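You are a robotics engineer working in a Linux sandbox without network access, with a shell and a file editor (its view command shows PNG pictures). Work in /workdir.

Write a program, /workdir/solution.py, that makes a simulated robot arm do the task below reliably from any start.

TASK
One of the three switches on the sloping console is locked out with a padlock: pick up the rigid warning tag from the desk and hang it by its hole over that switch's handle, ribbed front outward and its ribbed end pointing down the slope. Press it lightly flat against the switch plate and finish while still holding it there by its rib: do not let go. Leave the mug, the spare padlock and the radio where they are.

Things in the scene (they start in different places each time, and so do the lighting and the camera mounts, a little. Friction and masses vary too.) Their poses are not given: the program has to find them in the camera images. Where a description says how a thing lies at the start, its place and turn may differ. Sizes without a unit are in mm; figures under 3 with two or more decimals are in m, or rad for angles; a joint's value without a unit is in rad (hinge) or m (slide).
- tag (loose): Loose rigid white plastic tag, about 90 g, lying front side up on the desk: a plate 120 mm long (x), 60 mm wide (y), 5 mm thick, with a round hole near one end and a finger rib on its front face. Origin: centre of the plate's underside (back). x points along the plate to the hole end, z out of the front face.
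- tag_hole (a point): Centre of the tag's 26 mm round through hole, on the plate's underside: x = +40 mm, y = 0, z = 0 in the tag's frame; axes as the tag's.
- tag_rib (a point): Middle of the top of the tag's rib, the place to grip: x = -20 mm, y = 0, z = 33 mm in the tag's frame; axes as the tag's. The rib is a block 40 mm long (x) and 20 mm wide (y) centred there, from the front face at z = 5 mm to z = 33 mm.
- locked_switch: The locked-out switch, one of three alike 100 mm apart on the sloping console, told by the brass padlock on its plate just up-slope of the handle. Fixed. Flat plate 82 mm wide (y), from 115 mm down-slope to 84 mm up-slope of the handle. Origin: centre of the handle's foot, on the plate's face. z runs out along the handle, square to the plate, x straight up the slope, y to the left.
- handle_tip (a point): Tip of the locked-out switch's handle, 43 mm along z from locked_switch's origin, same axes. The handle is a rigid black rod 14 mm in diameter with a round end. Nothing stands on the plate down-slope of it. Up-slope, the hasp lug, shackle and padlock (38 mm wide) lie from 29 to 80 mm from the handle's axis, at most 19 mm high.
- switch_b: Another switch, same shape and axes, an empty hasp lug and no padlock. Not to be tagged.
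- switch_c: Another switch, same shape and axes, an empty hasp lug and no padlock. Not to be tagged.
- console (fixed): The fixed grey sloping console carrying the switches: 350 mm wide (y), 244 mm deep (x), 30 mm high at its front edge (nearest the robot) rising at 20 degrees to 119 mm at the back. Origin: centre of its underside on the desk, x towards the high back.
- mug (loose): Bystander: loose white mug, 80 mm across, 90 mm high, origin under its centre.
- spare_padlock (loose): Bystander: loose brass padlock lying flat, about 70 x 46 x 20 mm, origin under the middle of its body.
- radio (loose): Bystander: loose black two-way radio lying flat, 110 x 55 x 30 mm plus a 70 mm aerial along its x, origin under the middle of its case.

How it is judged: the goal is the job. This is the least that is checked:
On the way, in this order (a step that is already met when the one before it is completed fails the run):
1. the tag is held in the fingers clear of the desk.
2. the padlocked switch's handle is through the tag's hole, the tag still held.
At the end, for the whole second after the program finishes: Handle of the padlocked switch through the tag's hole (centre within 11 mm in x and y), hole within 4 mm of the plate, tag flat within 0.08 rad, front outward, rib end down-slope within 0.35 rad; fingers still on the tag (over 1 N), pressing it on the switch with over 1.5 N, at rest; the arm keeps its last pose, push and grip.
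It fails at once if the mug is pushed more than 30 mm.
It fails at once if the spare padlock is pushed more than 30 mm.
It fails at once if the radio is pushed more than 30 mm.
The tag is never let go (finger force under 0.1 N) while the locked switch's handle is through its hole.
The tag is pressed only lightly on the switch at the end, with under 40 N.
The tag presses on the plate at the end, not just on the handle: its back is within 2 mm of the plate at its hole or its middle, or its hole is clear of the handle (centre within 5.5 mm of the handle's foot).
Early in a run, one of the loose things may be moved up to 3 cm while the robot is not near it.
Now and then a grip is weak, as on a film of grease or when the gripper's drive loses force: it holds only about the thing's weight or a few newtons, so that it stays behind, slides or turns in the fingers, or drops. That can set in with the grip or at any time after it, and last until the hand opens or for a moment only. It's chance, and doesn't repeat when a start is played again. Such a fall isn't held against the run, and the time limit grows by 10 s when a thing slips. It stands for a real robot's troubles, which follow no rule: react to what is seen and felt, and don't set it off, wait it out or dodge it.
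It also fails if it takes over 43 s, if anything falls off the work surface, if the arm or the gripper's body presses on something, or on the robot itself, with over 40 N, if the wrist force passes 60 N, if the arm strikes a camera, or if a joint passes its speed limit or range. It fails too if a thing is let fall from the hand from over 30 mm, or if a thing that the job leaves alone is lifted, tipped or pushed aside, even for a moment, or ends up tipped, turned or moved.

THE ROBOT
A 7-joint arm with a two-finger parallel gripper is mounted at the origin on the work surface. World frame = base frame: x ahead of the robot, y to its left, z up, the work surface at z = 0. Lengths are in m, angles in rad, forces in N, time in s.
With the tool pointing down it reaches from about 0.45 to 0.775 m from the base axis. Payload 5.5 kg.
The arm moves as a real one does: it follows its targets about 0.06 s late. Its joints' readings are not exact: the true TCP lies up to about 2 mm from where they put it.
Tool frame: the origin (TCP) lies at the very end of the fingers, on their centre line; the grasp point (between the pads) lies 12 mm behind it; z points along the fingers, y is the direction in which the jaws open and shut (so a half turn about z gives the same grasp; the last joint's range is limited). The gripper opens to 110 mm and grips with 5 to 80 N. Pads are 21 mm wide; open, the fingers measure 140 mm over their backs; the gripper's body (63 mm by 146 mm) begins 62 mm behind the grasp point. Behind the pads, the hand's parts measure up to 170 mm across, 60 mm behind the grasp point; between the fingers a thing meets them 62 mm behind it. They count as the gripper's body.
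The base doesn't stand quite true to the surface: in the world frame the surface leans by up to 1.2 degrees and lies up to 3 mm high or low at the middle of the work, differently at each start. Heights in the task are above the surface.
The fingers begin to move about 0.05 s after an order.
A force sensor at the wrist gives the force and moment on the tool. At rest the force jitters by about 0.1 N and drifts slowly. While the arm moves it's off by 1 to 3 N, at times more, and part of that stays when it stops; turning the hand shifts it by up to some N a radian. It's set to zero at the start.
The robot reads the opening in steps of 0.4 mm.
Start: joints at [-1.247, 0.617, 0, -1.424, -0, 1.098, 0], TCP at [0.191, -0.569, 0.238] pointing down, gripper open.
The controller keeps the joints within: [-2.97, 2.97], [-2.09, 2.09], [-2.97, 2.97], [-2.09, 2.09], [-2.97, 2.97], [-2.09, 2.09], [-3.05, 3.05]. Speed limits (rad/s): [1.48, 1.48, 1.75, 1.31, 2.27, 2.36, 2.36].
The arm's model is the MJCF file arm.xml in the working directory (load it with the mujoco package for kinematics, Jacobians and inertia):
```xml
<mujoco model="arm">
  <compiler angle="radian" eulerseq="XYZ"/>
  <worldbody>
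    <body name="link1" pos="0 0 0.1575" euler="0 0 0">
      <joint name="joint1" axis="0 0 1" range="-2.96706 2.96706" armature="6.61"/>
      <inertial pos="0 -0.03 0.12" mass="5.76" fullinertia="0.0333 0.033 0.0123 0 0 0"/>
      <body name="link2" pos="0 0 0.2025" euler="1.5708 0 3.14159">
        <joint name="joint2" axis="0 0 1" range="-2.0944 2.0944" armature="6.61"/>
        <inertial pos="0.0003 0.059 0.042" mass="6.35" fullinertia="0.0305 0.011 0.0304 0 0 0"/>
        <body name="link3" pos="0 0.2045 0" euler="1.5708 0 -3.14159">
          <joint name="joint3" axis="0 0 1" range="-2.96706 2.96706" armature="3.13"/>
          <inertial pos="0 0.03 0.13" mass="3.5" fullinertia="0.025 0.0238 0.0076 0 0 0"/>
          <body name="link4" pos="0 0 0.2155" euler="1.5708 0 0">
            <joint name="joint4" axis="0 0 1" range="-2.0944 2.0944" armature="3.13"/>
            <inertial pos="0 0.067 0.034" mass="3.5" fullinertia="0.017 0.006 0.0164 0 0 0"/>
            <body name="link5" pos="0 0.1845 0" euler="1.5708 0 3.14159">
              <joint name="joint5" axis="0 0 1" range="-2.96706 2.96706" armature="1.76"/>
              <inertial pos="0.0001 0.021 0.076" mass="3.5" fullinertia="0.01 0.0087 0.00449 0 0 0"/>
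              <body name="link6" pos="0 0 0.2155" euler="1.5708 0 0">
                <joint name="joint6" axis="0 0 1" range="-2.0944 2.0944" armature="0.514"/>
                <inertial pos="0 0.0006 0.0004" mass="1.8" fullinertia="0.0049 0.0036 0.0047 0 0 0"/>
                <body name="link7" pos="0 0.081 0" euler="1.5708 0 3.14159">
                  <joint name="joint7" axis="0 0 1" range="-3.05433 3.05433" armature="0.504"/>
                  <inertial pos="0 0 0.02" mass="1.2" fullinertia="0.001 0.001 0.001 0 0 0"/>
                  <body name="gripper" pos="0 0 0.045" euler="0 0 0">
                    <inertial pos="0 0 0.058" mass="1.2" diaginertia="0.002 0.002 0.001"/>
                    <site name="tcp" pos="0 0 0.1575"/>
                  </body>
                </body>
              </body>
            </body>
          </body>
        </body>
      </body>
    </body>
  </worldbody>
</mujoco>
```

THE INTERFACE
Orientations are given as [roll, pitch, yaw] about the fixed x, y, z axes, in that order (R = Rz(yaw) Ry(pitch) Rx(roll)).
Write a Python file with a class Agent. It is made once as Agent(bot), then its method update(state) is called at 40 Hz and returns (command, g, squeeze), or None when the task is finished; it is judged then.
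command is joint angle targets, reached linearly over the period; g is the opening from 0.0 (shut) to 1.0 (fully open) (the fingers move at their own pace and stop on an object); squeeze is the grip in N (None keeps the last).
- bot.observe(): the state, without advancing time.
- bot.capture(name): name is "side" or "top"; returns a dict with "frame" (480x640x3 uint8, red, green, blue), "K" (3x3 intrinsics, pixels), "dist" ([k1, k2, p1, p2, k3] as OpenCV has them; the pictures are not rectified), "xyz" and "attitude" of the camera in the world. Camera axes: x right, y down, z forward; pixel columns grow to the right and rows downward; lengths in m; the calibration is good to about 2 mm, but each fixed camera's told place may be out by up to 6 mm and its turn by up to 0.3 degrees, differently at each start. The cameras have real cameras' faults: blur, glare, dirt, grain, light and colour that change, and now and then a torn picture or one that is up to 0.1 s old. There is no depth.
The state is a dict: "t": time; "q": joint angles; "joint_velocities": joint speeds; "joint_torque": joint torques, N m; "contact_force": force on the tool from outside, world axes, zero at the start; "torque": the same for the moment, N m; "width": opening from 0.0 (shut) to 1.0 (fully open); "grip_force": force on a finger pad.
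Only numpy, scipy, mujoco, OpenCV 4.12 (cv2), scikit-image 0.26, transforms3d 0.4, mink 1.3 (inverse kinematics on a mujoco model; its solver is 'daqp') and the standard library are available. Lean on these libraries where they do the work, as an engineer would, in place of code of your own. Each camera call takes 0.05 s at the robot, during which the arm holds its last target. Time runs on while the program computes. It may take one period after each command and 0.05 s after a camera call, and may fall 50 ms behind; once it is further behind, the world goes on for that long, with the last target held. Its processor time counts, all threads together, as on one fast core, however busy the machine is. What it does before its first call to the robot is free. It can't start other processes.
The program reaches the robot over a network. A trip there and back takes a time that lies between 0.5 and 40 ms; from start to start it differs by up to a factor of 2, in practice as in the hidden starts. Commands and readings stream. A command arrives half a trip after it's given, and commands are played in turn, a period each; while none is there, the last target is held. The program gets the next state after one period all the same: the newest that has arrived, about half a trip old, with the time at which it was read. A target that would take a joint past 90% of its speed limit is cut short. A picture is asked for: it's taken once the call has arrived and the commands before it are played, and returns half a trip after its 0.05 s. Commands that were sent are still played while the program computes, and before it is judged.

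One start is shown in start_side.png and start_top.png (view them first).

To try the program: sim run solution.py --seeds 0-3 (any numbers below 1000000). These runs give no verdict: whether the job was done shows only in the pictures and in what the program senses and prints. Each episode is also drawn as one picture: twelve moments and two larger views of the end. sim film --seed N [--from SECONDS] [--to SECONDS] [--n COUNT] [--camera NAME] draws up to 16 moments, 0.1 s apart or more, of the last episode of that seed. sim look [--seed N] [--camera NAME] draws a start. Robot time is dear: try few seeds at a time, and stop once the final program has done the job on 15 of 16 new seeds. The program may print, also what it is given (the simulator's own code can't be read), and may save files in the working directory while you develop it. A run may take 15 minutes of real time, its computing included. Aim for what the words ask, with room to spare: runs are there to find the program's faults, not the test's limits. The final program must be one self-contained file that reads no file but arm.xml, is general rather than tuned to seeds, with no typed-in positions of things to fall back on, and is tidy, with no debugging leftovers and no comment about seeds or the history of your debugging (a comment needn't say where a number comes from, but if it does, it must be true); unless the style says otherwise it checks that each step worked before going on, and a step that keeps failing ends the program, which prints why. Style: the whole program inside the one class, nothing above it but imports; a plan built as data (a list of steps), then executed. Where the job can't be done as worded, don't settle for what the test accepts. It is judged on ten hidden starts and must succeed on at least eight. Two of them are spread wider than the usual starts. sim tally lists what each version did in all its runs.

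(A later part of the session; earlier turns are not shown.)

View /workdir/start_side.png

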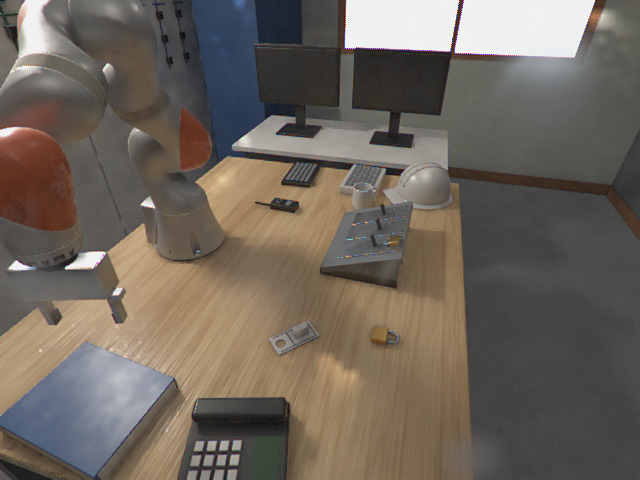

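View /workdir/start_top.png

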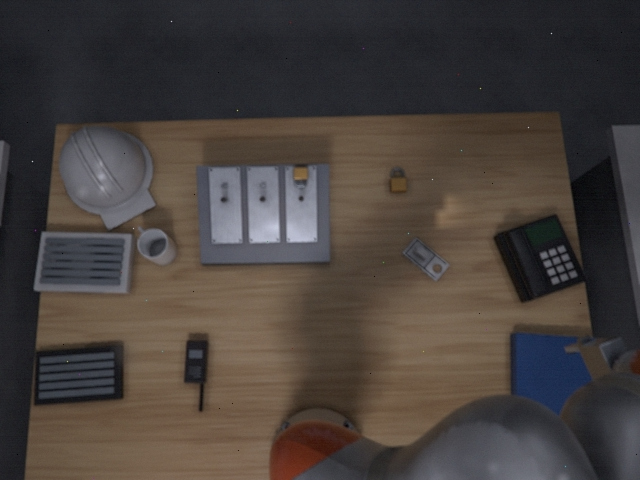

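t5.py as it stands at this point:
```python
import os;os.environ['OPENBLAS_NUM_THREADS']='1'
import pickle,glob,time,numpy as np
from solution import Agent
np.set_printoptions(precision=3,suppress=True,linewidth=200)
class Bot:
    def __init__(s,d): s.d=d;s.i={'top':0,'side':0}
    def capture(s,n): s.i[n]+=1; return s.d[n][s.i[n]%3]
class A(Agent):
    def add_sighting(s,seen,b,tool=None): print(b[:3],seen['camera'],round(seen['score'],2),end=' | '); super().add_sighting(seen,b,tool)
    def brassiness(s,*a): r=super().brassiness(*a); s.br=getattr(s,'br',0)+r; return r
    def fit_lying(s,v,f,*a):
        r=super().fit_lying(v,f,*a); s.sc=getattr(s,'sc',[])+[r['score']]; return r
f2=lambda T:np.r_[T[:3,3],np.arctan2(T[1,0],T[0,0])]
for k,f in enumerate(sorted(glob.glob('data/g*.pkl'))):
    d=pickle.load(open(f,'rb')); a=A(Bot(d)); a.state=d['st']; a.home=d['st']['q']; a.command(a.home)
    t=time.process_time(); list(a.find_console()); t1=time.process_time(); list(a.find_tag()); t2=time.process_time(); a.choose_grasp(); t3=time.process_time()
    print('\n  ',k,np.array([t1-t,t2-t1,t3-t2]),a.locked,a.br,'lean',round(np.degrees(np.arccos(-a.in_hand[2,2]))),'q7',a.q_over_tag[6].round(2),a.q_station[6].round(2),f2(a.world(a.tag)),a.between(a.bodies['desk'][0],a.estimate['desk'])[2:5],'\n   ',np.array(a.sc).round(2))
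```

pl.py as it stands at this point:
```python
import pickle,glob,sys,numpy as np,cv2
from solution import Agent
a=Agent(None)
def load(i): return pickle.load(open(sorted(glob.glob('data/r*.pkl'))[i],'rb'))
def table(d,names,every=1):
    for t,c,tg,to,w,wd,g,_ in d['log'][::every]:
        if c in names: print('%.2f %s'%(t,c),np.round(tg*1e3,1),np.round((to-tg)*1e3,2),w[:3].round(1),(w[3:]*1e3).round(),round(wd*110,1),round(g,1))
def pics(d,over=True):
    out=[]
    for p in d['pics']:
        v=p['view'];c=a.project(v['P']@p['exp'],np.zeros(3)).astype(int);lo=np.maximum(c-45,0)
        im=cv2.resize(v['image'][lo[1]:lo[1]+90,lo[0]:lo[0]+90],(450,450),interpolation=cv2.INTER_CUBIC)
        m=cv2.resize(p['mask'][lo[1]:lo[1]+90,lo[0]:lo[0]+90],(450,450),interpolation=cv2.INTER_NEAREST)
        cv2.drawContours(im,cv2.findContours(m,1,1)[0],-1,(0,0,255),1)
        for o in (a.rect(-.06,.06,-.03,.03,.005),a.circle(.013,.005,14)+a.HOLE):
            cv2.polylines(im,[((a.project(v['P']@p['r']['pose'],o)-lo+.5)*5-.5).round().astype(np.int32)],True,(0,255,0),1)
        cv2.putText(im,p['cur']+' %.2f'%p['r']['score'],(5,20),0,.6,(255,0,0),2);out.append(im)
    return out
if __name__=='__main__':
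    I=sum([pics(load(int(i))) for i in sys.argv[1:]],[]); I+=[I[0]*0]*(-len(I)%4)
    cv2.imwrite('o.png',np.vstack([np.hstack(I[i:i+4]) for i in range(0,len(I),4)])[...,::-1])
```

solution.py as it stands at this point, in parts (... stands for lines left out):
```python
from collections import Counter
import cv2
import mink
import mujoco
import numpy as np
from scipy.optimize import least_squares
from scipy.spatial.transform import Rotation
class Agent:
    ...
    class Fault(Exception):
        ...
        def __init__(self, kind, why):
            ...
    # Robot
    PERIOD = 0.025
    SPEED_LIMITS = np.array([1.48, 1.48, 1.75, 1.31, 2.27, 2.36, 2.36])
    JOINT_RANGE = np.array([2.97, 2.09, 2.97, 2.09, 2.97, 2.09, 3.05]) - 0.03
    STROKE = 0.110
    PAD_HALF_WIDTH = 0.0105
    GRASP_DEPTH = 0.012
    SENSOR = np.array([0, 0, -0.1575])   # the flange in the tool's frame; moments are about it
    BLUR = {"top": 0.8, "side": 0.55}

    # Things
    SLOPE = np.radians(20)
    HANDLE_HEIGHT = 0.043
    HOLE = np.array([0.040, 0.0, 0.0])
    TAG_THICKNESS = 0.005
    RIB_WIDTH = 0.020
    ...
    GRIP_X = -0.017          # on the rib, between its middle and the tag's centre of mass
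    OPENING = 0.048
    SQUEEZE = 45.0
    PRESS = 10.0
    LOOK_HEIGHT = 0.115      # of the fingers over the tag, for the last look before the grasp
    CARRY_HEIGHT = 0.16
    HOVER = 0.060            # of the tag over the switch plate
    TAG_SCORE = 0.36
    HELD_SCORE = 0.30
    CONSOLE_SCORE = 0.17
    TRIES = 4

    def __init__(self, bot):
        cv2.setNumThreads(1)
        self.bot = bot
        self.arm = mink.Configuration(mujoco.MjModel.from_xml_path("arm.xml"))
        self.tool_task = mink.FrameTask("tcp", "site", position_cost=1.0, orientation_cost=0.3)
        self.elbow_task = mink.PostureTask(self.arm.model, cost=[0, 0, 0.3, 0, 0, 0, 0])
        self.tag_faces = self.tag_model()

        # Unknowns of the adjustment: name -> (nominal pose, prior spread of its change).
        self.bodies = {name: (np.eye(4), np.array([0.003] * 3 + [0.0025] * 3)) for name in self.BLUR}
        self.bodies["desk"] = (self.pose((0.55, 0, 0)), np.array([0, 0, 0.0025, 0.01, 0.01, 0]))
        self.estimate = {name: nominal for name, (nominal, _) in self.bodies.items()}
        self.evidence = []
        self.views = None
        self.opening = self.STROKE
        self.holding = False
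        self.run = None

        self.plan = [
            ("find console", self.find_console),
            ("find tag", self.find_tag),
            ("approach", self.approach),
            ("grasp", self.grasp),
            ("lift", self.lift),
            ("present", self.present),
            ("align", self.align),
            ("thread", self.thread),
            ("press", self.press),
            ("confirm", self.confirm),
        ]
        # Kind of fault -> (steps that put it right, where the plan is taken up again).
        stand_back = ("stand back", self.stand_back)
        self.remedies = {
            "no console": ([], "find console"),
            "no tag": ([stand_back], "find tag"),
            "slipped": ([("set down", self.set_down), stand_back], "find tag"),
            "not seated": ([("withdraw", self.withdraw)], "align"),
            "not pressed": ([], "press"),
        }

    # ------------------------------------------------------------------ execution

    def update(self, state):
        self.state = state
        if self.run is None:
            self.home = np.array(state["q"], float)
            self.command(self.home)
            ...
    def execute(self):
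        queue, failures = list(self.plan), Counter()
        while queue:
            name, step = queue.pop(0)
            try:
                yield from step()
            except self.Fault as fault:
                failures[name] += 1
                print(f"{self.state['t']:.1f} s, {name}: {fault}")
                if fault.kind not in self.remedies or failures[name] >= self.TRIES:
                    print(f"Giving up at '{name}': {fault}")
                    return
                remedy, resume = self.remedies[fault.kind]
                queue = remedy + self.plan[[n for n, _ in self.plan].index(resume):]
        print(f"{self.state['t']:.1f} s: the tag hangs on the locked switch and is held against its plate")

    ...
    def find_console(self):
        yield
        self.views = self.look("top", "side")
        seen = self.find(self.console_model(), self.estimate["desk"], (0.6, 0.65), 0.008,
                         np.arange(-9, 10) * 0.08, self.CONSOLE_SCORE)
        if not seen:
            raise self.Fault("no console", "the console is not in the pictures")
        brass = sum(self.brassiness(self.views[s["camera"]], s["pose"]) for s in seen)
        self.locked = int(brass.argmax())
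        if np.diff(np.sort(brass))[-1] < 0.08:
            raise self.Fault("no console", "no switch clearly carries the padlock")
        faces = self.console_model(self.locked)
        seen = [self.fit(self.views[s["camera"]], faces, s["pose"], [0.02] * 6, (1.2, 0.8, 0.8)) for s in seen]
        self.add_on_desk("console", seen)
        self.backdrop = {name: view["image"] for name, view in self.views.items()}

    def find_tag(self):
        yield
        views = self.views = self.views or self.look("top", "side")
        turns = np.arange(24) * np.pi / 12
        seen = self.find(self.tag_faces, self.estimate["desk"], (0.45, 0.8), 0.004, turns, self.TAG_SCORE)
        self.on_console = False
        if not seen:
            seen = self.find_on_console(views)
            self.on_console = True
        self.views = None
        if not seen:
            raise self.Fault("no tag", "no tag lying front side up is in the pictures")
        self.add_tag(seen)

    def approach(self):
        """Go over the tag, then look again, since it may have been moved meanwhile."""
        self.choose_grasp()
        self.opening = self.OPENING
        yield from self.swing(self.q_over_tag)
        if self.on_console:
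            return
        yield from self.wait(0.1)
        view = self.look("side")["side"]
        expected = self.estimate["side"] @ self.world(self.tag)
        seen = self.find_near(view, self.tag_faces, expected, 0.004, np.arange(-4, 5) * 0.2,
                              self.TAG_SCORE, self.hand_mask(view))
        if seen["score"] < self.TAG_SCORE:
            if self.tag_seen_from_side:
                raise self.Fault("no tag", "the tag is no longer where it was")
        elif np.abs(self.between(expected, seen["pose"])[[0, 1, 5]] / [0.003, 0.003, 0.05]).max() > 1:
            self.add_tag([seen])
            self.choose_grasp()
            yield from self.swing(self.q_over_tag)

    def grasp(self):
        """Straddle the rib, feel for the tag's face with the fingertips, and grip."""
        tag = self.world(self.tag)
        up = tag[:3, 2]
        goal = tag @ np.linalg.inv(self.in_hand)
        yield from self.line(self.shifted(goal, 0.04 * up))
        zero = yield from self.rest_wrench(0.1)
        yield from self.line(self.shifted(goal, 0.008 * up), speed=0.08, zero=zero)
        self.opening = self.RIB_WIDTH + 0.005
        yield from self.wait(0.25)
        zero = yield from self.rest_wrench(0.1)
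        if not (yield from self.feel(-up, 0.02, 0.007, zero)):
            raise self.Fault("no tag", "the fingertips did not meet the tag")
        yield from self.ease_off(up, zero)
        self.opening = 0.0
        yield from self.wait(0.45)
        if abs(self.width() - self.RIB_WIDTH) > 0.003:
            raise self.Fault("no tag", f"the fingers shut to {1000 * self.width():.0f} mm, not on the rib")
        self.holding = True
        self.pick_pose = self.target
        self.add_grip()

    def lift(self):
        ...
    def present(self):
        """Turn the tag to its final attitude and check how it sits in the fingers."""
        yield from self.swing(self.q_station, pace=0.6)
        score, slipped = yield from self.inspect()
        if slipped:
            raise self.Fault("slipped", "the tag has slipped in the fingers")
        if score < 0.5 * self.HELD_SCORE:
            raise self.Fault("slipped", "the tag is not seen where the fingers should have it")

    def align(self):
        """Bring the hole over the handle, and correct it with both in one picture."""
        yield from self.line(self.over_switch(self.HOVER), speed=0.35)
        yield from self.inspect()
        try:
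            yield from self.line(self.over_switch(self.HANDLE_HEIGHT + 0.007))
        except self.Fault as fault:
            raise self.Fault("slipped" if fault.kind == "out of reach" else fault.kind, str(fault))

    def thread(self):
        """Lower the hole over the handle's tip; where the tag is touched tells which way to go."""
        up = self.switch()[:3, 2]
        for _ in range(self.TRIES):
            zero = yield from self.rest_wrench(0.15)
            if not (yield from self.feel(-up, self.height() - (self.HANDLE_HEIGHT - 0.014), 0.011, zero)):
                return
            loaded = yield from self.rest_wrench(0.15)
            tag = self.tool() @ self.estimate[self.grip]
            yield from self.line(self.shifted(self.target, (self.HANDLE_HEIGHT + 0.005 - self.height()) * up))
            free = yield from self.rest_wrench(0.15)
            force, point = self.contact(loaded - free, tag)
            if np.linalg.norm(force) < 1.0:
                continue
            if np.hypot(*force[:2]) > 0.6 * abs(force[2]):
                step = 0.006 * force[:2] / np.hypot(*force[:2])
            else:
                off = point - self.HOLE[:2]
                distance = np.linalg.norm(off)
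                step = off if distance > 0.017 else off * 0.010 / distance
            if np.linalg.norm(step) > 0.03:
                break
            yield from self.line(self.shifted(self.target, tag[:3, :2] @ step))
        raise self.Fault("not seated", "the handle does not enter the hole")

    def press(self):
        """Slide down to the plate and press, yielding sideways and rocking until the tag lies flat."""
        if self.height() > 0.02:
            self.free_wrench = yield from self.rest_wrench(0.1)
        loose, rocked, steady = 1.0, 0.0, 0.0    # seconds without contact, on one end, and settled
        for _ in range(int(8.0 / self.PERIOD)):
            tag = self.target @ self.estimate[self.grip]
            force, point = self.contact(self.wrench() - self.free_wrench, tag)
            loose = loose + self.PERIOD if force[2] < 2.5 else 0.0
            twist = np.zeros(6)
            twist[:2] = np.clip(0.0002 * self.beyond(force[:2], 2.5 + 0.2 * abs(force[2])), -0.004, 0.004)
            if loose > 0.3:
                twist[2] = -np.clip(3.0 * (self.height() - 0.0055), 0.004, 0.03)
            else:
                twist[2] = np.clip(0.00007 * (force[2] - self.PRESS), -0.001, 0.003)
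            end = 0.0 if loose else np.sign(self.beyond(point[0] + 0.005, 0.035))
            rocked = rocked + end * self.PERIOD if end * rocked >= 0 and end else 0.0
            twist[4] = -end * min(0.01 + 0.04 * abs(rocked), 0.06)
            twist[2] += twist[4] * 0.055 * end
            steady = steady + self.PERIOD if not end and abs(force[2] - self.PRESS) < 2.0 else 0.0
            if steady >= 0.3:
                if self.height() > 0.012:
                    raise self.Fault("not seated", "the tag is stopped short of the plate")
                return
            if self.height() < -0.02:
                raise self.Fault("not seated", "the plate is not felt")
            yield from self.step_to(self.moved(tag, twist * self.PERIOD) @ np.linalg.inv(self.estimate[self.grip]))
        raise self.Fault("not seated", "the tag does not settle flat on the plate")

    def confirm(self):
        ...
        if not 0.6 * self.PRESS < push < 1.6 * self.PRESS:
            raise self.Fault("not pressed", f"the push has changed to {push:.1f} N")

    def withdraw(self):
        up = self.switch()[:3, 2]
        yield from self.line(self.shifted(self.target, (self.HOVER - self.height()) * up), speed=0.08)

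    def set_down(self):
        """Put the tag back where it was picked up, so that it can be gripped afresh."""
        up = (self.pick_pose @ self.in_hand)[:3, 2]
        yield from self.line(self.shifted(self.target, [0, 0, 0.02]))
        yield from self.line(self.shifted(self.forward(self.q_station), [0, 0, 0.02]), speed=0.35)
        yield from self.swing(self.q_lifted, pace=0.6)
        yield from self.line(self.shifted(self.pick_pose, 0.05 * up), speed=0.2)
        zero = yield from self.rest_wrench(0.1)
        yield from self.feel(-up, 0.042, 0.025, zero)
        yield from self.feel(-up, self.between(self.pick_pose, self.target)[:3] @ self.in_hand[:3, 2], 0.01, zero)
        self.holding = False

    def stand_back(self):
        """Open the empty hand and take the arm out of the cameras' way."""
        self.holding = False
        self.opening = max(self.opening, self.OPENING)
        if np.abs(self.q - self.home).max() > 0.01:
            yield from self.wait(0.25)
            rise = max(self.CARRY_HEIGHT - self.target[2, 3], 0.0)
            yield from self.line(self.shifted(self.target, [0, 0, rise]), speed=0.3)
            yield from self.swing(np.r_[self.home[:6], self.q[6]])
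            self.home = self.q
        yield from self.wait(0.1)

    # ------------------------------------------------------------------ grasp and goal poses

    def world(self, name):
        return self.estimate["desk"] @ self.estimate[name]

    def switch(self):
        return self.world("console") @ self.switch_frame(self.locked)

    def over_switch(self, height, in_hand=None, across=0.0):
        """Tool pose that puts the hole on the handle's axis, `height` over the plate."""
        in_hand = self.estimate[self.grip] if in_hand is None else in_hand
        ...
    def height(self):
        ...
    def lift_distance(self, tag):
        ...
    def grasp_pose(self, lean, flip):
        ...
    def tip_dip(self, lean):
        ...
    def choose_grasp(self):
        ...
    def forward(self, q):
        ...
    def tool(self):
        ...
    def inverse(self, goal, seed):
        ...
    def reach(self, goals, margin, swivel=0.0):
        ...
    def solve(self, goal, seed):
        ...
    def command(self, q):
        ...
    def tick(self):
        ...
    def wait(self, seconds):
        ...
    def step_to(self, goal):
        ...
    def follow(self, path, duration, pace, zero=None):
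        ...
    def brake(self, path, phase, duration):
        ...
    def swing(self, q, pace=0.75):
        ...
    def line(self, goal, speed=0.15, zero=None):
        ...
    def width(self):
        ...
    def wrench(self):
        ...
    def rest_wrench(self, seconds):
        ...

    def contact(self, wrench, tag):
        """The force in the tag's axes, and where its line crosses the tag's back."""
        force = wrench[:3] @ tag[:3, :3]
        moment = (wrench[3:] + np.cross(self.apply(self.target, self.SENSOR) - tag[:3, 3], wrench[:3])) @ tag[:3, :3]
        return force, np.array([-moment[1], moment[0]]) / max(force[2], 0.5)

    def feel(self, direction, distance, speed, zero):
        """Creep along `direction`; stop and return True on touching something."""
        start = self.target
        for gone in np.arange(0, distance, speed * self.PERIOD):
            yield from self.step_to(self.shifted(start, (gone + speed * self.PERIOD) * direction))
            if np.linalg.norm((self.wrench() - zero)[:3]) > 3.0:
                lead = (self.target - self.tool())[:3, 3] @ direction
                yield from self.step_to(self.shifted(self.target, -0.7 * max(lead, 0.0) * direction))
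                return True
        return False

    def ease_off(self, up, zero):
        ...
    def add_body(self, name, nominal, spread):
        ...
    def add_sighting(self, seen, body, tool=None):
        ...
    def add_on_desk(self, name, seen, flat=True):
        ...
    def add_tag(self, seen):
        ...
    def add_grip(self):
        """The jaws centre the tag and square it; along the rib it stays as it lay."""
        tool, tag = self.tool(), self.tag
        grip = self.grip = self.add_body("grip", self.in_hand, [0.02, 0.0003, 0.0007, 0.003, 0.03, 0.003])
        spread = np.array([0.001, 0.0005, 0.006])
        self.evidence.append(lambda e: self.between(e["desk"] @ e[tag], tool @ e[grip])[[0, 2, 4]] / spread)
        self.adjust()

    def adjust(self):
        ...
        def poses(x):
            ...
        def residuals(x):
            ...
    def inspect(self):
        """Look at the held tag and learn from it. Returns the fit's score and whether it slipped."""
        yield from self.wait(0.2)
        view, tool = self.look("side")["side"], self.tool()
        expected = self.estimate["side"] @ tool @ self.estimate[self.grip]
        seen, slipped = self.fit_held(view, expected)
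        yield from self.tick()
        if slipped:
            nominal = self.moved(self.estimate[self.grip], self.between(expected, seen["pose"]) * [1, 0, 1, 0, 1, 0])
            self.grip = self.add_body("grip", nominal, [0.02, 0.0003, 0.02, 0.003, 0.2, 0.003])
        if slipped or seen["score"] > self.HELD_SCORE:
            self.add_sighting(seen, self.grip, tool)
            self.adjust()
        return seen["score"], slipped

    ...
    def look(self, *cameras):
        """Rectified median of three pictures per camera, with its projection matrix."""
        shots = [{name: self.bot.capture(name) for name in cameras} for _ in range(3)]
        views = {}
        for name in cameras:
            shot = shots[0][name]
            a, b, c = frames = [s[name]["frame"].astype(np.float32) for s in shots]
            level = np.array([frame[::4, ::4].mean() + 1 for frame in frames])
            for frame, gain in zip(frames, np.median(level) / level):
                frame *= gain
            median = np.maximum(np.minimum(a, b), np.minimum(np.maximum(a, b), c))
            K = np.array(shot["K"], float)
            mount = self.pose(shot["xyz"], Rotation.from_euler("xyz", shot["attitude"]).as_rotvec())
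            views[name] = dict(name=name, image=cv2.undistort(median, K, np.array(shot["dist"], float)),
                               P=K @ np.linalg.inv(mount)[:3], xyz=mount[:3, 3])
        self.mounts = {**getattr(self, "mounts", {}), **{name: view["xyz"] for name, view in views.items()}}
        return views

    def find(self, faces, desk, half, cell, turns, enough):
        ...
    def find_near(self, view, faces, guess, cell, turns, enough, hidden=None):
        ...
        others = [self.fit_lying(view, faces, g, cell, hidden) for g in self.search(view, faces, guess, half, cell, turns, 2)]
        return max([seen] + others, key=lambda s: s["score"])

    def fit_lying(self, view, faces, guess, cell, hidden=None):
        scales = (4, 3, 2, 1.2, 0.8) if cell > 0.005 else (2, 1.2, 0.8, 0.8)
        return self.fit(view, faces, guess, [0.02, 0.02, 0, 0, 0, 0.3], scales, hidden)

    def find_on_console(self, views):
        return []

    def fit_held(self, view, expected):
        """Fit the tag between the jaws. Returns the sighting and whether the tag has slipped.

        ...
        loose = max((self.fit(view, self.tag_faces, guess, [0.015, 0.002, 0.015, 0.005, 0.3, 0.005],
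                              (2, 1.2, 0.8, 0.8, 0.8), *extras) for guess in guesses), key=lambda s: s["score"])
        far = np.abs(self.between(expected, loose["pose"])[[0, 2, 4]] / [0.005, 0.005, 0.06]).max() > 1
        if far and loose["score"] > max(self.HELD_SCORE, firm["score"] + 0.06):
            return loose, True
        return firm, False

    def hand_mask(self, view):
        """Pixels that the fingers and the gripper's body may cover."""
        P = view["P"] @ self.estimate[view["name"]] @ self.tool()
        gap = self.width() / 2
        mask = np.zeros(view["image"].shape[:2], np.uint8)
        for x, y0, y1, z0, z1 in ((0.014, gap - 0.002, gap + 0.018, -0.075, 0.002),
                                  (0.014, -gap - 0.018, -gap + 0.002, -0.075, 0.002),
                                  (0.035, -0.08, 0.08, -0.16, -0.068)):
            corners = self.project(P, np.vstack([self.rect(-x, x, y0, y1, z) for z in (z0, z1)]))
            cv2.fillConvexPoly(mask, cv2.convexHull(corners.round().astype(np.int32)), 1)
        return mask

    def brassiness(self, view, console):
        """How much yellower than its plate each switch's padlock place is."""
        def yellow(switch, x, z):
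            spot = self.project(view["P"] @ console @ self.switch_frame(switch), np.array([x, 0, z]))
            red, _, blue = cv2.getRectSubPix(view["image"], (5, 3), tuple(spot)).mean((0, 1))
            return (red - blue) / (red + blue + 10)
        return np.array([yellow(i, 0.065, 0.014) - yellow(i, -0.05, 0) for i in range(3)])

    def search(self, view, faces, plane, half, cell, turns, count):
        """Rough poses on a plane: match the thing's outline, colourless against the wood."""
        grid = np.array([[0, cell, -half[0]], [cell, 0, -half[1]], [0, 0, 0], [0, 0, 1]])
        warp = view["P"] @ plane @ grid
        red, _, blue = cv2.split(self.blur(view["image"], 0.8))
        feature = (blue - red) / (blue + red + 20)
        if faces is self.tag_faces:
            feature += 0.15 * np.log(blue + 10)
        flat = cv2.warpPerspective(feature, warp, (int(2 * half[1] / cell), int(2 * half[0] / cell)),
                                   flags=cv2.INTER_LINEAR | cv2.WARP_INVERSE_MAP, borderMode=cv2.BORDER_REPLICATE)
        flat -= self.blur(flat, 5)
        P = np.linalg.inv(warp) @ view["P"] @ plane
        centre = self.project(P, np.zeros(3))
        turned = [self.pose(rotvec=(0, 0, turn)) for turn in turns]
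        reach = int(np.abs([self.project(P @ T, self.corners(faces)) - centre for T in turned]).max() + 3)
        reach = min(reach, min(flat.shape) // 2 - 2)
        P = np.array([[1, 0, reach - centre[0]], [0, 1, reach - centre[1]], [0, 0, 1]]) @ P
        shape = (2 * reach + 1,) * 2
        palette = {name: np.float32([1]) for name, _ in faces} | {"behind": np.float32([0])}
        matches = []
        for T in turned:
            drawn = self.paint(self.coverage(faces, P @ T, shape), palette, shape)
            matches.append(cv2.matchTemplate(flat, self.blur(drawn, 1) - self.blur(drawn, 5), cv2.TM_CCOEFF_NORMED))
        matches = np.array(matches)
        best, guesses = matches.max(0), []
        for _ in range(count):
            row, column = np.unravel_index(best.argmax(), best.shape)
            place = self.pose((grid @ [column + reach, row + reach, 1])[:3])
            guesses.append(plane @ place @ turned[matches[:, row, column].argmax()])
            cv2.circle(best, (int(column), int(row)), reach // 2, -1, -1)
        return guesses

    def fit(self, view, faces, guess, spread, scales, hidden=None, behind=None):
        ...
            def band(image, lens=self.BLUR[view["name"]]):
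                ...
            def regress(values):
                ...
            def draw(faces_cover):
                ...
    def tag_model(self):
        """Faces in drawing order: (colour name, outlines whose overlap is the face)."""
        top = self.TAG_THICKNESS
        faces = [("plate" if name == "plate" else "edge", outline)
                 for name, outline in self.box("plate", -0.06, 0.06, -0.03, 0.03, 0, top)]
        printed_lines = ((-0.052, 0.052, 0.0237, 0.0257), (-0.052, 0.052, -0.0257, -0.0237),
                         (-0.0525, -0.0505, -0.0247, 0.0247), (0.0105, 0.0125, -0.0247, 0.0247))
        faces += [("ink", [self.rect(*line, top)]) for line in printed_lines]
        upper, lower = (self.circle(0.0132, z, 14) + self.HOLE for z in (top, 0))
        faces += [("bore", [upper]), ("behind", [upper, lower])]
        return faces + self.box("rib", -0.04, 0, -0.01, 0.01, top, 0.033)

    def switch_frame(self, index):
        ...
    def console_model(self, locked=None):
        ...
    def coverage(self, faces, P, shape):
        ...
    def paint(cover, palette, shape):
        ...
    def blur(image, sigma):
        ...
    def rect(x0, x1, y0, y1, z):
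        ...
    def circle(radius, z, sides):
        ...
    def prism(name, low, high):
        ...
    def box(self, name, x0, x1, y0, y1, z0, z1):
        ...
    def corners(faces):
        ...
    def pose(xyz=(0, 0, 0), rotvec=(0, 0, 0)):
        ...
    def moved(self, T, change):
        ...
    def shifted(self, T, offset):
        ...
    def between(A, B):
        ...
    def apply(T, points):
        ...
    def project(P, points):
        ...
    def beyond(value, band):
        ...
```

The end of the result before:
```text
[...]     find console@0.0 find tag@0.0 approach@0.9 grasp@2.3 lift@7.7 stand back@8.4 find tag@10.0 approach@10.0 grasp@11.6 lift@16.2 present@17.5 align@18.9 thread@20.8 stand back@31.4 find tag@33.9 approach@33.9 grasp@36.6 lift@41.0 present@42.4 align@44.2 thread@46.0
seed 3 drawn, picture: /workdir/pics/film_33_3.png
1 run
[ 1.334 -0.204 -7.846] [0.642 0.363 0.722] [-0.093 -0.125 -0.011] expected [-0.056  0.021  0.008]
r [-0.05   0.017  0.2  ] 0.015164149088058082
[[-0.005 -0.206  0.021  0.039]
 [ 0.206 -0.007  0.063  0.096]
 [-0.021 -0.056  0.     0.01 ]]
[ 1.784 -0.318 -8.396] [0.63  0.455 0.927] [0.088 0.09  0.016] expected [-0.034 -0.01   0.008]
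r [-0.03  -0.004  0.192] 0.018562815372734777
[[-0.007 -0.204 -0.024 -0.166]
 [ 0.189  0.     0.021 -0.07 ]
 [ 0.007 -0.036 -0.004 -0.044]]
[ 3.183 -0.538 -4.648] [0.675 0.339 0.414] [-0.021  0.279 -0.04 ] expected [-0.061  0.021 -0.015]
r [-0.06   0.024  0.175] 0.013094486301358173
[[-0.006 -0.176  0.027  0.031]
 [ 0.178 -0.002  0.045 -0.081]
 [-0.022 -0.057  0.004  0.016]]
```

```bash
cd /workdir; cat > ed.py <<'E'
s=open('solution.py').read()
def rep(a,b):
    global s
    assert a in s,a
    s=s.replace(a,b)
def block(a,b,new):
    global s
    i=s.index(a);j=s.index(b,i);s=s[:i]+new+s[j:]
def save(): open('solution.py','w').write(s)
E
python3 - <<'E'
from ed import *
rep("np.array([0, 0, -0.1575])   # the flange in the tool's frame; moments are about it","np.array([0, 0, -0.195])    # the point the moments are about, in the tool's frame (measured)")
block("        stand_back = (","    # ------------------------------------------------------------------ execution",'''        let_go = ("let go", self.let_go)
        self.remedies = {
            "no console": ([], "find console"),
            "no tag": ([let_go, ("stand back", self.stand_back)], "find tag"),
            "slipped": ([("set down", self.set_down), let_go], "approach"),
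            "not seated": ([("withdraw", self.withdraw)], "align"),
            "not pressed": ([], "press"),
        }

''')
rep("        self.views = None\n        self.opening","        self.views = None\n        self.mounts = {}\n        self.failures = Counter()\n        self.opening")
rep("queue, failures = list(self.plan), Counter()","queue = list(self.plan)")
rep("                failures[name] += 1","                self.failures[name] += 1")
rep("or failures[name] >=","or self.failures[name] >=")
rep('''        self.mounts = {**getattr(self, "mounts", {}), **{name: view["xyz"] for name, view in views.items()}}
''','')
rep('''P=K @ np.linalg.inv(mount)[:3], xyz=mount[:3, 3])
''','''P=K @ np.linalg.inv(mount)[:3])
            self.mounts[name] = mount[:3, 3]
''')
block("        views = self.views = self.views or","        self.views = None\n        if not seen",'''        self.views = self.views or self.look("top", "side")
        turns = np.arange(24) * np.pi / 12
        seen = self.find(self.tag_faces, self.estimate["desk"], (0.45, 0.8), 0.004, turns, self.TAG_SCORE)
        self.on_console = not seen
        if self.on_console:
            seen = self.find_on_console()
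''')
rep("[0.003, 0.003, 0.05]","[0.002, 0.002, 0.04]")
rep("        if score < 0.5 * self.HELD_SCORE:","        if score < 0.5 * self.HELD_SCORE and not self.failures[\"present\"]:")
block("    def align(self):","    def press(self):",'''    def align(self):
        """Bring the hole over the handle, and correct the aim with both in one picture."""
        yield from self.line(self.over_switch(self.HOVER), speed=0.35)
        yield from self.inspect()
        shift = self.between(self.in_hand, self.estimate[self.grip])
        reachable = self.reach([self.over_switch(height) for height in (self.HANDLE_HEIGHT + 0.008, 0.0)], 0.0)
        if abs(shift[4]) > 0.3 or shift[2] < -0.012 or not reachable:
            raise self.Fault("slipped", "the tag has slipped too far in the fingers to hang it")
        if self.failures["thread"] + self.failures["press"] + self.failures["confirm"] > self.grips:
            raise self.Fault("slipped", "the tag won't seat with this grip")
        yield from self.line(self.over_switch(self.HANDLE_HEIGHT + 0.008))

    def thread(self):
        """Lower the hole over the handle's tip; where the tag is touched tells which way to go."""
        up, correction = self.switch()[:3, 2], np.zeros(2)
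        for _ in range(self.TRIES):
            zero = yield from self.rest_wrench(0.15)
            if not (yield from self.feel(-up, self.height() - (self.HANDLE_HEIGHT - 0.014), 0.011, zero)):
                return
            yield from self.feel(-up, 0.0006, 0.0015, zero, limit=7.0)
            loaded = yield from self.rest_wrench(0.15)
            tag = self.target @ self.estimate[self.grip]
            force, point = self.contact(loaded - zero, tag)
            yield from self.line(self.shifted(self.target, max(self.HANDLE_HEIGHT + 0.005 - self.height(), 0.005) * up))
            if np.linalg.norm(force) < 1.5:
                continue
            if np.hypot(*force[:2]) > 0.6 * abs(force[2]):      # a glancing touch on the hole's rim
                step = 0.006 * force[:2] / np.hypot(*force[:2])
            else:
                step = point - self.HOLE[:2]
                distance = np.linalg.norm(step)
                step *= np.clip(distance - 0.002, 0.008, 0.016) / distance
            correction += step
            if np.linalg.norm(correction) > 0.021:              # any further could miss the handle altogether
                break
            yield from self.line(self.shifted(self.target, tag[:3, :2] @ step))
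        raise self.Fault("not seated", "the handle does not enter the hole")

''')
rep("        self.holding = True\n","        self.holding = True\n        self.grips += 1\n")
rep("        self.holding = False\n        self.run = None","        self.holding = False\n        self.grips = 0\n        self.run = None")
block("    def set_down(self):","    # ------------------------------------------------------------------ grasp and goal",'''    def set_down(self):
        """Put the tag back where it was picked up, so that it can be gripped afresh."""
        up = (self.pick_pose @ self.in_hand)[:3, 2]
        if np.abs(self.q - self.q_station).max() > 0.01:
            yield from self.line(self.shifted(self.target, [0, 0, 0.025]))
            yield from self.line(self.shifted(self.forward(self.q_station), [0, 0, 0.025]), speed=0.35)
        yield from self.swing(self.q_lifted, pace=0.6)
        # Creep only from where the lowest corner of the tag, as last seen, could touch.
        sag = np.linalg.inv(self.in_hand) @ self.estimate[self.grip]
        clearance = 0.012 - self.apply(sag, self.rect(-0.06, 0.06, -0.03, 0.03, 0))[:, 2].min()
        yield from self.line(self.shifted(self.pick_pose, (clearance + 0.02) * up), speed=0.25)
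        zero = yield from self.rest_wrench(0.1)
        if not (yield from self.feel(-up, clearance + 0.016, 0.02, zero)):
            yield from self.feel(-up, 0.004, 0.008, zero)

    def let_go(self):
        """Open the hand and raise it clear."""
        self.holding = False
        self.opening = max(self.opening, self.OPENING)
        rise = self.CARRY_HEIGHT - self.target[2, 3]
        if rise > 0.005:
            yield from self.wait(0.3)
            yield from self.line(self.shifted(self.target, [0, 0, rise]), speed=0.3)

    def stand_back(self):
        """Take the arm out of the cameras' way."""
        yield from self.swing(np.r_[self.home[:6], self.q[6]])
        yield from self.wait(0.1)

''')
rep("def feel(self, direction, distance, speed, zero):","def feel(self, direction, distance, speed, zero, limit=3.0):")
rep("(self.wrench() - zero)[:3]) > 3.0","(self.wrench() - zero)[:3]) > limit")
rep("            self.add_sighting(seen, self.grip, tool)\n","            self.add_sighting(seen, self.grip, tool)\n            self.slack = 0.005\n")
rep("        spread = np.array([0.001, 0.0005, 0.006])\n","        self.slack = 0.013      # how far the camera's errors may put the held tag from its expected place\n        spread = np.array([0.001, 0.0005, 0.006])\n")
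block("    def find_on_console","    def hand_mask",'''    def find_on_console(self):
        """Sightings of a tag that has fallen on the console, told by its print and its shading."""
        slope = self.world("console") @ self.switch_frame(1) @ self.pose((-0.04, 0, 0))
        spread = [0.01, 0.01, 0.004, 0.08, 0.08, 0.2]

        def refine(name, guess):
            return self.fit(self.views[name], self.tag_faces, self.estimate[name] @ guess, spread,
                            (1.6, 1.2, 0.8, 0.8, 0.8), behind=self.backdrop[name])

        options = []
        for name, view in self.views.items():
            back = np.linalg.inv(self.estimate[name])
            shade = np.log(view["image"].mean(2) + 10) - 0.5 * np.log(self.backdrop[name].mean(2) + 10)
            for ground in (0.6, 1.0):
                shades = {"behind": ground, "ink": 0.0, "bore": 0.8, "edge": 0.7}
                for guess in self.search(view, self.tag_faces, self.estimate[name] @ slope, (0.22, 0.26), 0.002,
                                         np.arange(48) * np.pi / 24, 2, shade, shades):
                    first = refine(name, back @ guess)
                    options.append([first] + [refine(other, back @ first["pose"]) for other in self.views if other != name])
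        best = max(options, key=lambda seen: sum(s["score"] for s in seen))
        return sorted((s for s in best if s["score"] > self.FALLEN_SCORE), key=lambda s: -s["score"])

    def fit_held(self, view, expected):
        """Fit the tag between the jaws. Returns the sighting and whether the tag has slipped.

        It can slide and pitch there but not shift sideways. A slip is believed only if it
        explains the picture clearly better than an unchanged grip does.
        """
        extras = self.hand_mask(view), self.backdrop[view["name"]]

        def best_of(guesses, spread):
            rough = max((self.fit(view, self.tag_faces, guess, spread, (1.6, 1.2, 0.8), *extras) for guess in guesses),
                        key=lambda s: s["score"])
            return self.fit(view, self.tag_faces, rough["pose"], spread, (0.8, 0.8, 0.8), *extras)

        def moved_far(seen):
            return np.abs(self.between(expected, seen["pose"])[[0, 2, 4]] / [1.2 * self.slack, self.slack, 0.06]).max() > 1

        nudges = (0.0,) if self.slack < 0.008 else (0.0, -0.006, 0.006)
        firm = best_of([expected @ self.pose((x, 0, z)) for x in nudges for z in nudges],
                       [0.4 * self.slack, 0.002, 0.4 * self.slack, 0.005, 0.006, 0.005])
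        slips = [(0, 0)]
        if firm["score"] < self.TAG_SCORE + 0.1:
            slips += [(0.007, 0), (0.015, 0)] + [(drop, way * pitch) for way in (1, -1) for drop, pitch in
                                                  ((0.003, 0.13), (0.01, 0.13), (0.005, 0.3), (0.013, 0.3), (0.012, 0.55))]
        pivot = self.pose((self.GRIP_X, 0, 0.02))
        loose = best_of([firm["pose"] @ pivot @ self.pose((0, 0, -drop), (0, pitch, 0)) @ np.linalg.inv(pivot)
                         for drop, pitch in slips], [0.015, 0.002, 0.015, 0.005, 0.3, 0.005])
        margin = -0.1 if moved_far(firm) else 0.06
        if moved_far(loose) and loose["score"] > max(self.HELD_SCORE, firm["score"] + margin):
            return loose, True
        return firm, False

''')
rep("    CONSOLE_SCORE","    FALLEN_SCORE = 0.22\n    CONSOLE_SCORE")
block("    def search(","        flat = cv2.warpPerspective",'''    def search(self, view, faces, plane, half, cell, turns, count, feature=None, shades=None):
        """Rough poses on a plane by template matching; by default of a colourless shape on wood."""
        grid = np.array([[0, cell, -half[0]], [cell, 0, -half[1]], [0, 0, 0], [0, 0, 1]])
        warp = view["P"] @ plane @ grid
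        if feature is None:
            red, _, blue = cv2.split(self.blur(view["image"], 0.8))
            feature, shades = (blue - red) / (blue + red + 20), {"behind": 0.0}
            if faces is self.tag_faces:
                feature += 0.15 * np.log(blue + 10)
''')
rep('''{name: np.float32([1]) for name, _ in faces} | {"behind": np.float32([0])}''','''{name: np.float32([shades.get(name, 1.0)]) for name in ["behind"] + [name for name, _ in faces]}''')
# shading zones on the tag's face
rep('''        printed_lines = (''','''        # The hand shades parts of the face, so each part has a colour of its own.
        faces += [("rear", [self.rect(-0.06, -0.025, -0.03, 0.03, top)]), ("waist", [self.rect(-0.025, 0.0115, -0.03, 0.03, top)])]
        printed_lines = (''')
save()
E
cat > t6.py <<'E'
import os;os.environ['OPENBLAS_NUM_THREADS']='1'
from pl import *
import time
np.set_printoptions(precision=1,suppress=True,linewidth=200)
fs=sorted(glob.glob('data/r*.pkl'));I=[]
for i,f in enumerate(fs):
    d=pickle.load(open(f,'rb')); a.backdrop={k:v['image'].astype(np.float32) for k,v in d['looks'][0].items()}
    for p in d['pics'][:4]:
        if p['cur']=='approach': continue
        v=dict(p['view'],image=p['view']['image'].astype(np.float32)); a.hand_mask=lambda v:p['mask']; a.slack=.013 if p['cur']=='present' else .005
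        t=time.time(); r,sl=a.fit_held(v,p['exp']); print(i,p['cur'],'%.2f -> %.2f'%(p['r']['score'],r['score']),a.between(p['exp'],r['pose'])*1e3,sl,round(time.time()-t,2))
    for l in d['looks'][1:2]:
        a.views={k:dict(v,image=v['image'].astype(np.float32)) for k,v in l.items()}; a.estimate=d['est']; t=time.time()
        seen=a.find_on_console(); print('   console',[(s['camera'],round(s['score'],2),a.between(a.estimate[s['camera']]@a.world('console')@a.switch_frame(1),s['pose'])*1e3) for s in seen],time.time()-t)
E
python3 t6.py
```

```text
0 present 0.56 -> 0.57 [ 0.9 -0.4  2.5 -0.5  6.  -6.7] False 0.61
0 align 0.25 -> 0.39 [ 2.1 -0.1 -0.9 -1.4 -1.9  1.1] False 0.75
0 confirm 0.28 -> 0.30 [ 1.2 -0.5 -1.2 -0.4  2.3 -0.8] False 0.63
1 present 0.37 -> 0.36 [ 5.2 -3.   3.5 -4.9  1.2 -0.9] False 1.06
1 align 0.27 -> 0.34 [-2.1  0.7 -0.6 -2.4  1.2 -1.2] False 0.65
1 align 0.18 -> 0.19 [ 0.1  2.4  0.8  0.6 -0.9 -1.1] False 0.64
2 present 0.41 -> 0.48 [ 0.9  0.7 -3.1  1.4  3.8  4.7] False 0.54
2 align 0.37 -> 0.58 [ 1.2 -1.9 -2.8 -0.4 -6.5  0.5] False 0.19
2 confirm 0.40 -> 0.46 [-0.2 -1.  -1.4 -0.3 -1.9 -0.8] False 0.82
3 present 0.37 -> 0.37 [ 4.6 -2.8  3.3 -4.9  3.5 -0.9] False 1.23
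3 align 0.19 -> 0.28 [-1.3 -0.3  0.1 -0.8  1.6 -0.8] False 0.7
3 confirm 0.20 -> 0.25 [-0.4 -1.8  1.1  1.  -0.1  0.5] False 0.75
4 present 0.52 -> 0.56 [ 5.3  0.6  0.8 -1.3  6.  -0. ] False 0.6
4 align 0.42 -> 0.53 [ 1.4 -2.1  0.5  0.9  8.4 -2.8] False 0.16
4 confirm 0.48 -> 0.49 [ 0.7 -0.2  0.2 -2.  -1.  -0.7] False 0.19
5 present 0.45 -> 0.55 [-2.8 -0.6 -0.6 -1.1  8.2 -0.4] False 0.68
5 align 0.22 -> 0.27 [ 1.1  0.  -0.4 -1.2  2.1 -1.7] False 0.8
5 confirm 0.29 -> 0.30 [-0.3 -0.1 -1.  -2.   1.7 -0.8] False 0.76
6 present 0.47 -> 0.48 [-0.1 -2.1  4.3  2.3  2.8 -0.9] False 0.6
6 align 0.28 -> 0.41 [ 1.8 -0.5 -0.4 -0.5  1.2 -1. ] False 0.67
6 confirm 0.28 -> 0.31 [-0.5  0.3 -0.4 -0.4 -0.6 -0. ] False 0.66
7 present 0.42 -> 0.47 [ 3.  -1.9  2.  -1.2  8.1 -4. ] False 0.49
7 align 0.21 -> 0.41 [ 0.7 -1.2 -0.8 -0.3  1.3  1.1] False 0.83
7 confirm 0.21 -> 0.28 [ 0.1 -0.5 -1.3 -1.3  5.  -1.8] False 0.79
8 present 0.30 -> 0.43 [ 2.3 -0.9 -0.5  1.6  1.8  3.4] False 1.05
8 align 0.30 -> 0.47 [ 0.2 -2.6 -1.8  0.9  4.5  1. ] False 0.18
8 confirm 0.36 -> 0.36 [-1.9 -0.2 -0.2 -0.2 -1.2 -1.4] False 0.87
9 present 0.33 -> 0.45 [-10.4  -2.4  -1.9   3.3   7.5   0.1] False 1.22
9 present 0.32 -> 0.47 [-9.5 -1.6 -2.1  4.   8.5 -1.6] False 0.54
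   console [('top', 0.63, array([ -144.8,    36.8,    -3.8,    74.6,  -111.7, -1561.1])), ('side', 0.5, array([ -141.5,    38. ,    -4.6,   175.9,  -281.3, -1474.7]))] 2.1812314987182617
10 present 0.57 -> 0.60 [ 6.  -0.3  4.6  0.5 -2.5 -1. ] False 0.56
   console [('side', 0.44, array([ -47.9,  -86.7,   -2.8,  -18.9,   24.2, -139.3])), ('top', 0.3, array([ -45. ,  -89.8,    1.2,   39. ,   16.2, -189.4]))] 1.8622677326202393
11 present 0.00 -> 0.50 [-6.6  0.4  6.3  1.   0.7  1.4] False 0.63
11 present 0.00 -> 0.47 [-7.   0.8  6.   0.3  2.3 -0.8] False 0.66
   console [('side', 0.58, array([ -141.1,   -56.4,    -6.8,   139.1,  -358.6, -1414.2])), ('top', 0.45, array([ -146.4,   -59.1,    -2.3,   141.9,  -152.1, -1565.5]))] 2.0255541801452637
12 present 0.42 -> 0.49 [ 1.3 -0.6 -1.8 -0.4  6.5  2.1] False 0.64
12 align 0.43 -> 0.58 [ 1.2 -1.8 -3.  -0.4 -5.3  1. ] False 0.17
   console [('side', 0.53, array([ -103.3,    77.2,    -6.5,   199.3,  -268.9, -2915.1])), ('top', 0.36, array([ -103. ,    81. ,    -7. ,   310. ,   -18.9, -3097.9]))] 2.065683364868164
13 present 0.42 -> 0.49 [ 1.3 -0.6 -1.8 -0.4  6.5  2.1] False 0.63
13 align 0.43 -> 0.58 [ 1.2 -1.8 -3.  -0.4 -5.3  1. ] False 0.2
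   console [('side', 0.53, array([ -103.3,    77.2,    -6.5,   199.3,  -268.9, -2915.1])), ('top', 0.36, array([ -103. ,    81. ,    -7. ,   310. ,   -18.9, -3097.9]))] 2.130164861679077
14 present 0.42 -> 0.49 [ 1.3 -0.6 -1.8 -0.4  6.5  2.1] False 0.62
14 align 0.43 -> 0.58 [ 1.2 -1.8 -3.  -0.4 -5.3  1. ] False 0.23
   console [('side', 0.53, array([ -103.5,    77.2,    -6.7,   200.1,  -269.5, -2896.6])), ('top', 0.36, array([ -102.9,    81.1,    -6.9,   318.3,   -24.8, -3099.5]))] 2.223388195037842
15 present 0.42 -> 0.49 [ 1.3 -0.6 -1.8 -0.4  6.5  2.1] False 0.68
15 align 0.43 -> 0.58 [ 1.2 -1.8 -3.  -0.4 -5.3  1. ] False 0.18
   console [('side', 0.55, array([ -103.2,    74.2,    -7.2,   167.9,  -339.1, -2849. ])), ('top', 0.36, array([ -103. ,    81.6,    -8.8,   320.1,   -22. , -3107.5]))] 2.478691816329956
16 present 0.42 -> 0.49 [ 1.3 -0.6 -1.8 -0.4  6.5  2.1] False 0.76
16 align 0.43 -> 0.58 [ 1.2 -1.8 -3.  -0.4 -5.3  1. ] False 0.23
   console [('side', 0.55, array([ -103.2,    74.2,    -7.2,   167.9,  -339.1, -2849. ])), ('top', 0.36, array([ -103. ,    81.6,    -8.8,   320.1,   -22. , -3107.5]))] 2.541468858718872
17 present 0.42 -> 0.49 [ 1.3 -0.6 -1.8 -0.4  6.5  2.1] False 0.91
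17 align 0.43 -> 0.58 [ 1.2 -1.8 -3.  -0.4 -5.3  1. ] False 0.29
   console [('side', 0.55, array([ -103.2,    74.2,    -7.2,   167.9,  -339.1, -2849. ])), ('top', 0.36, array([ -103. ,    81.6,    -8.8,   320.1,   -22. , -3107.5]))] 2.8994345664978027
```

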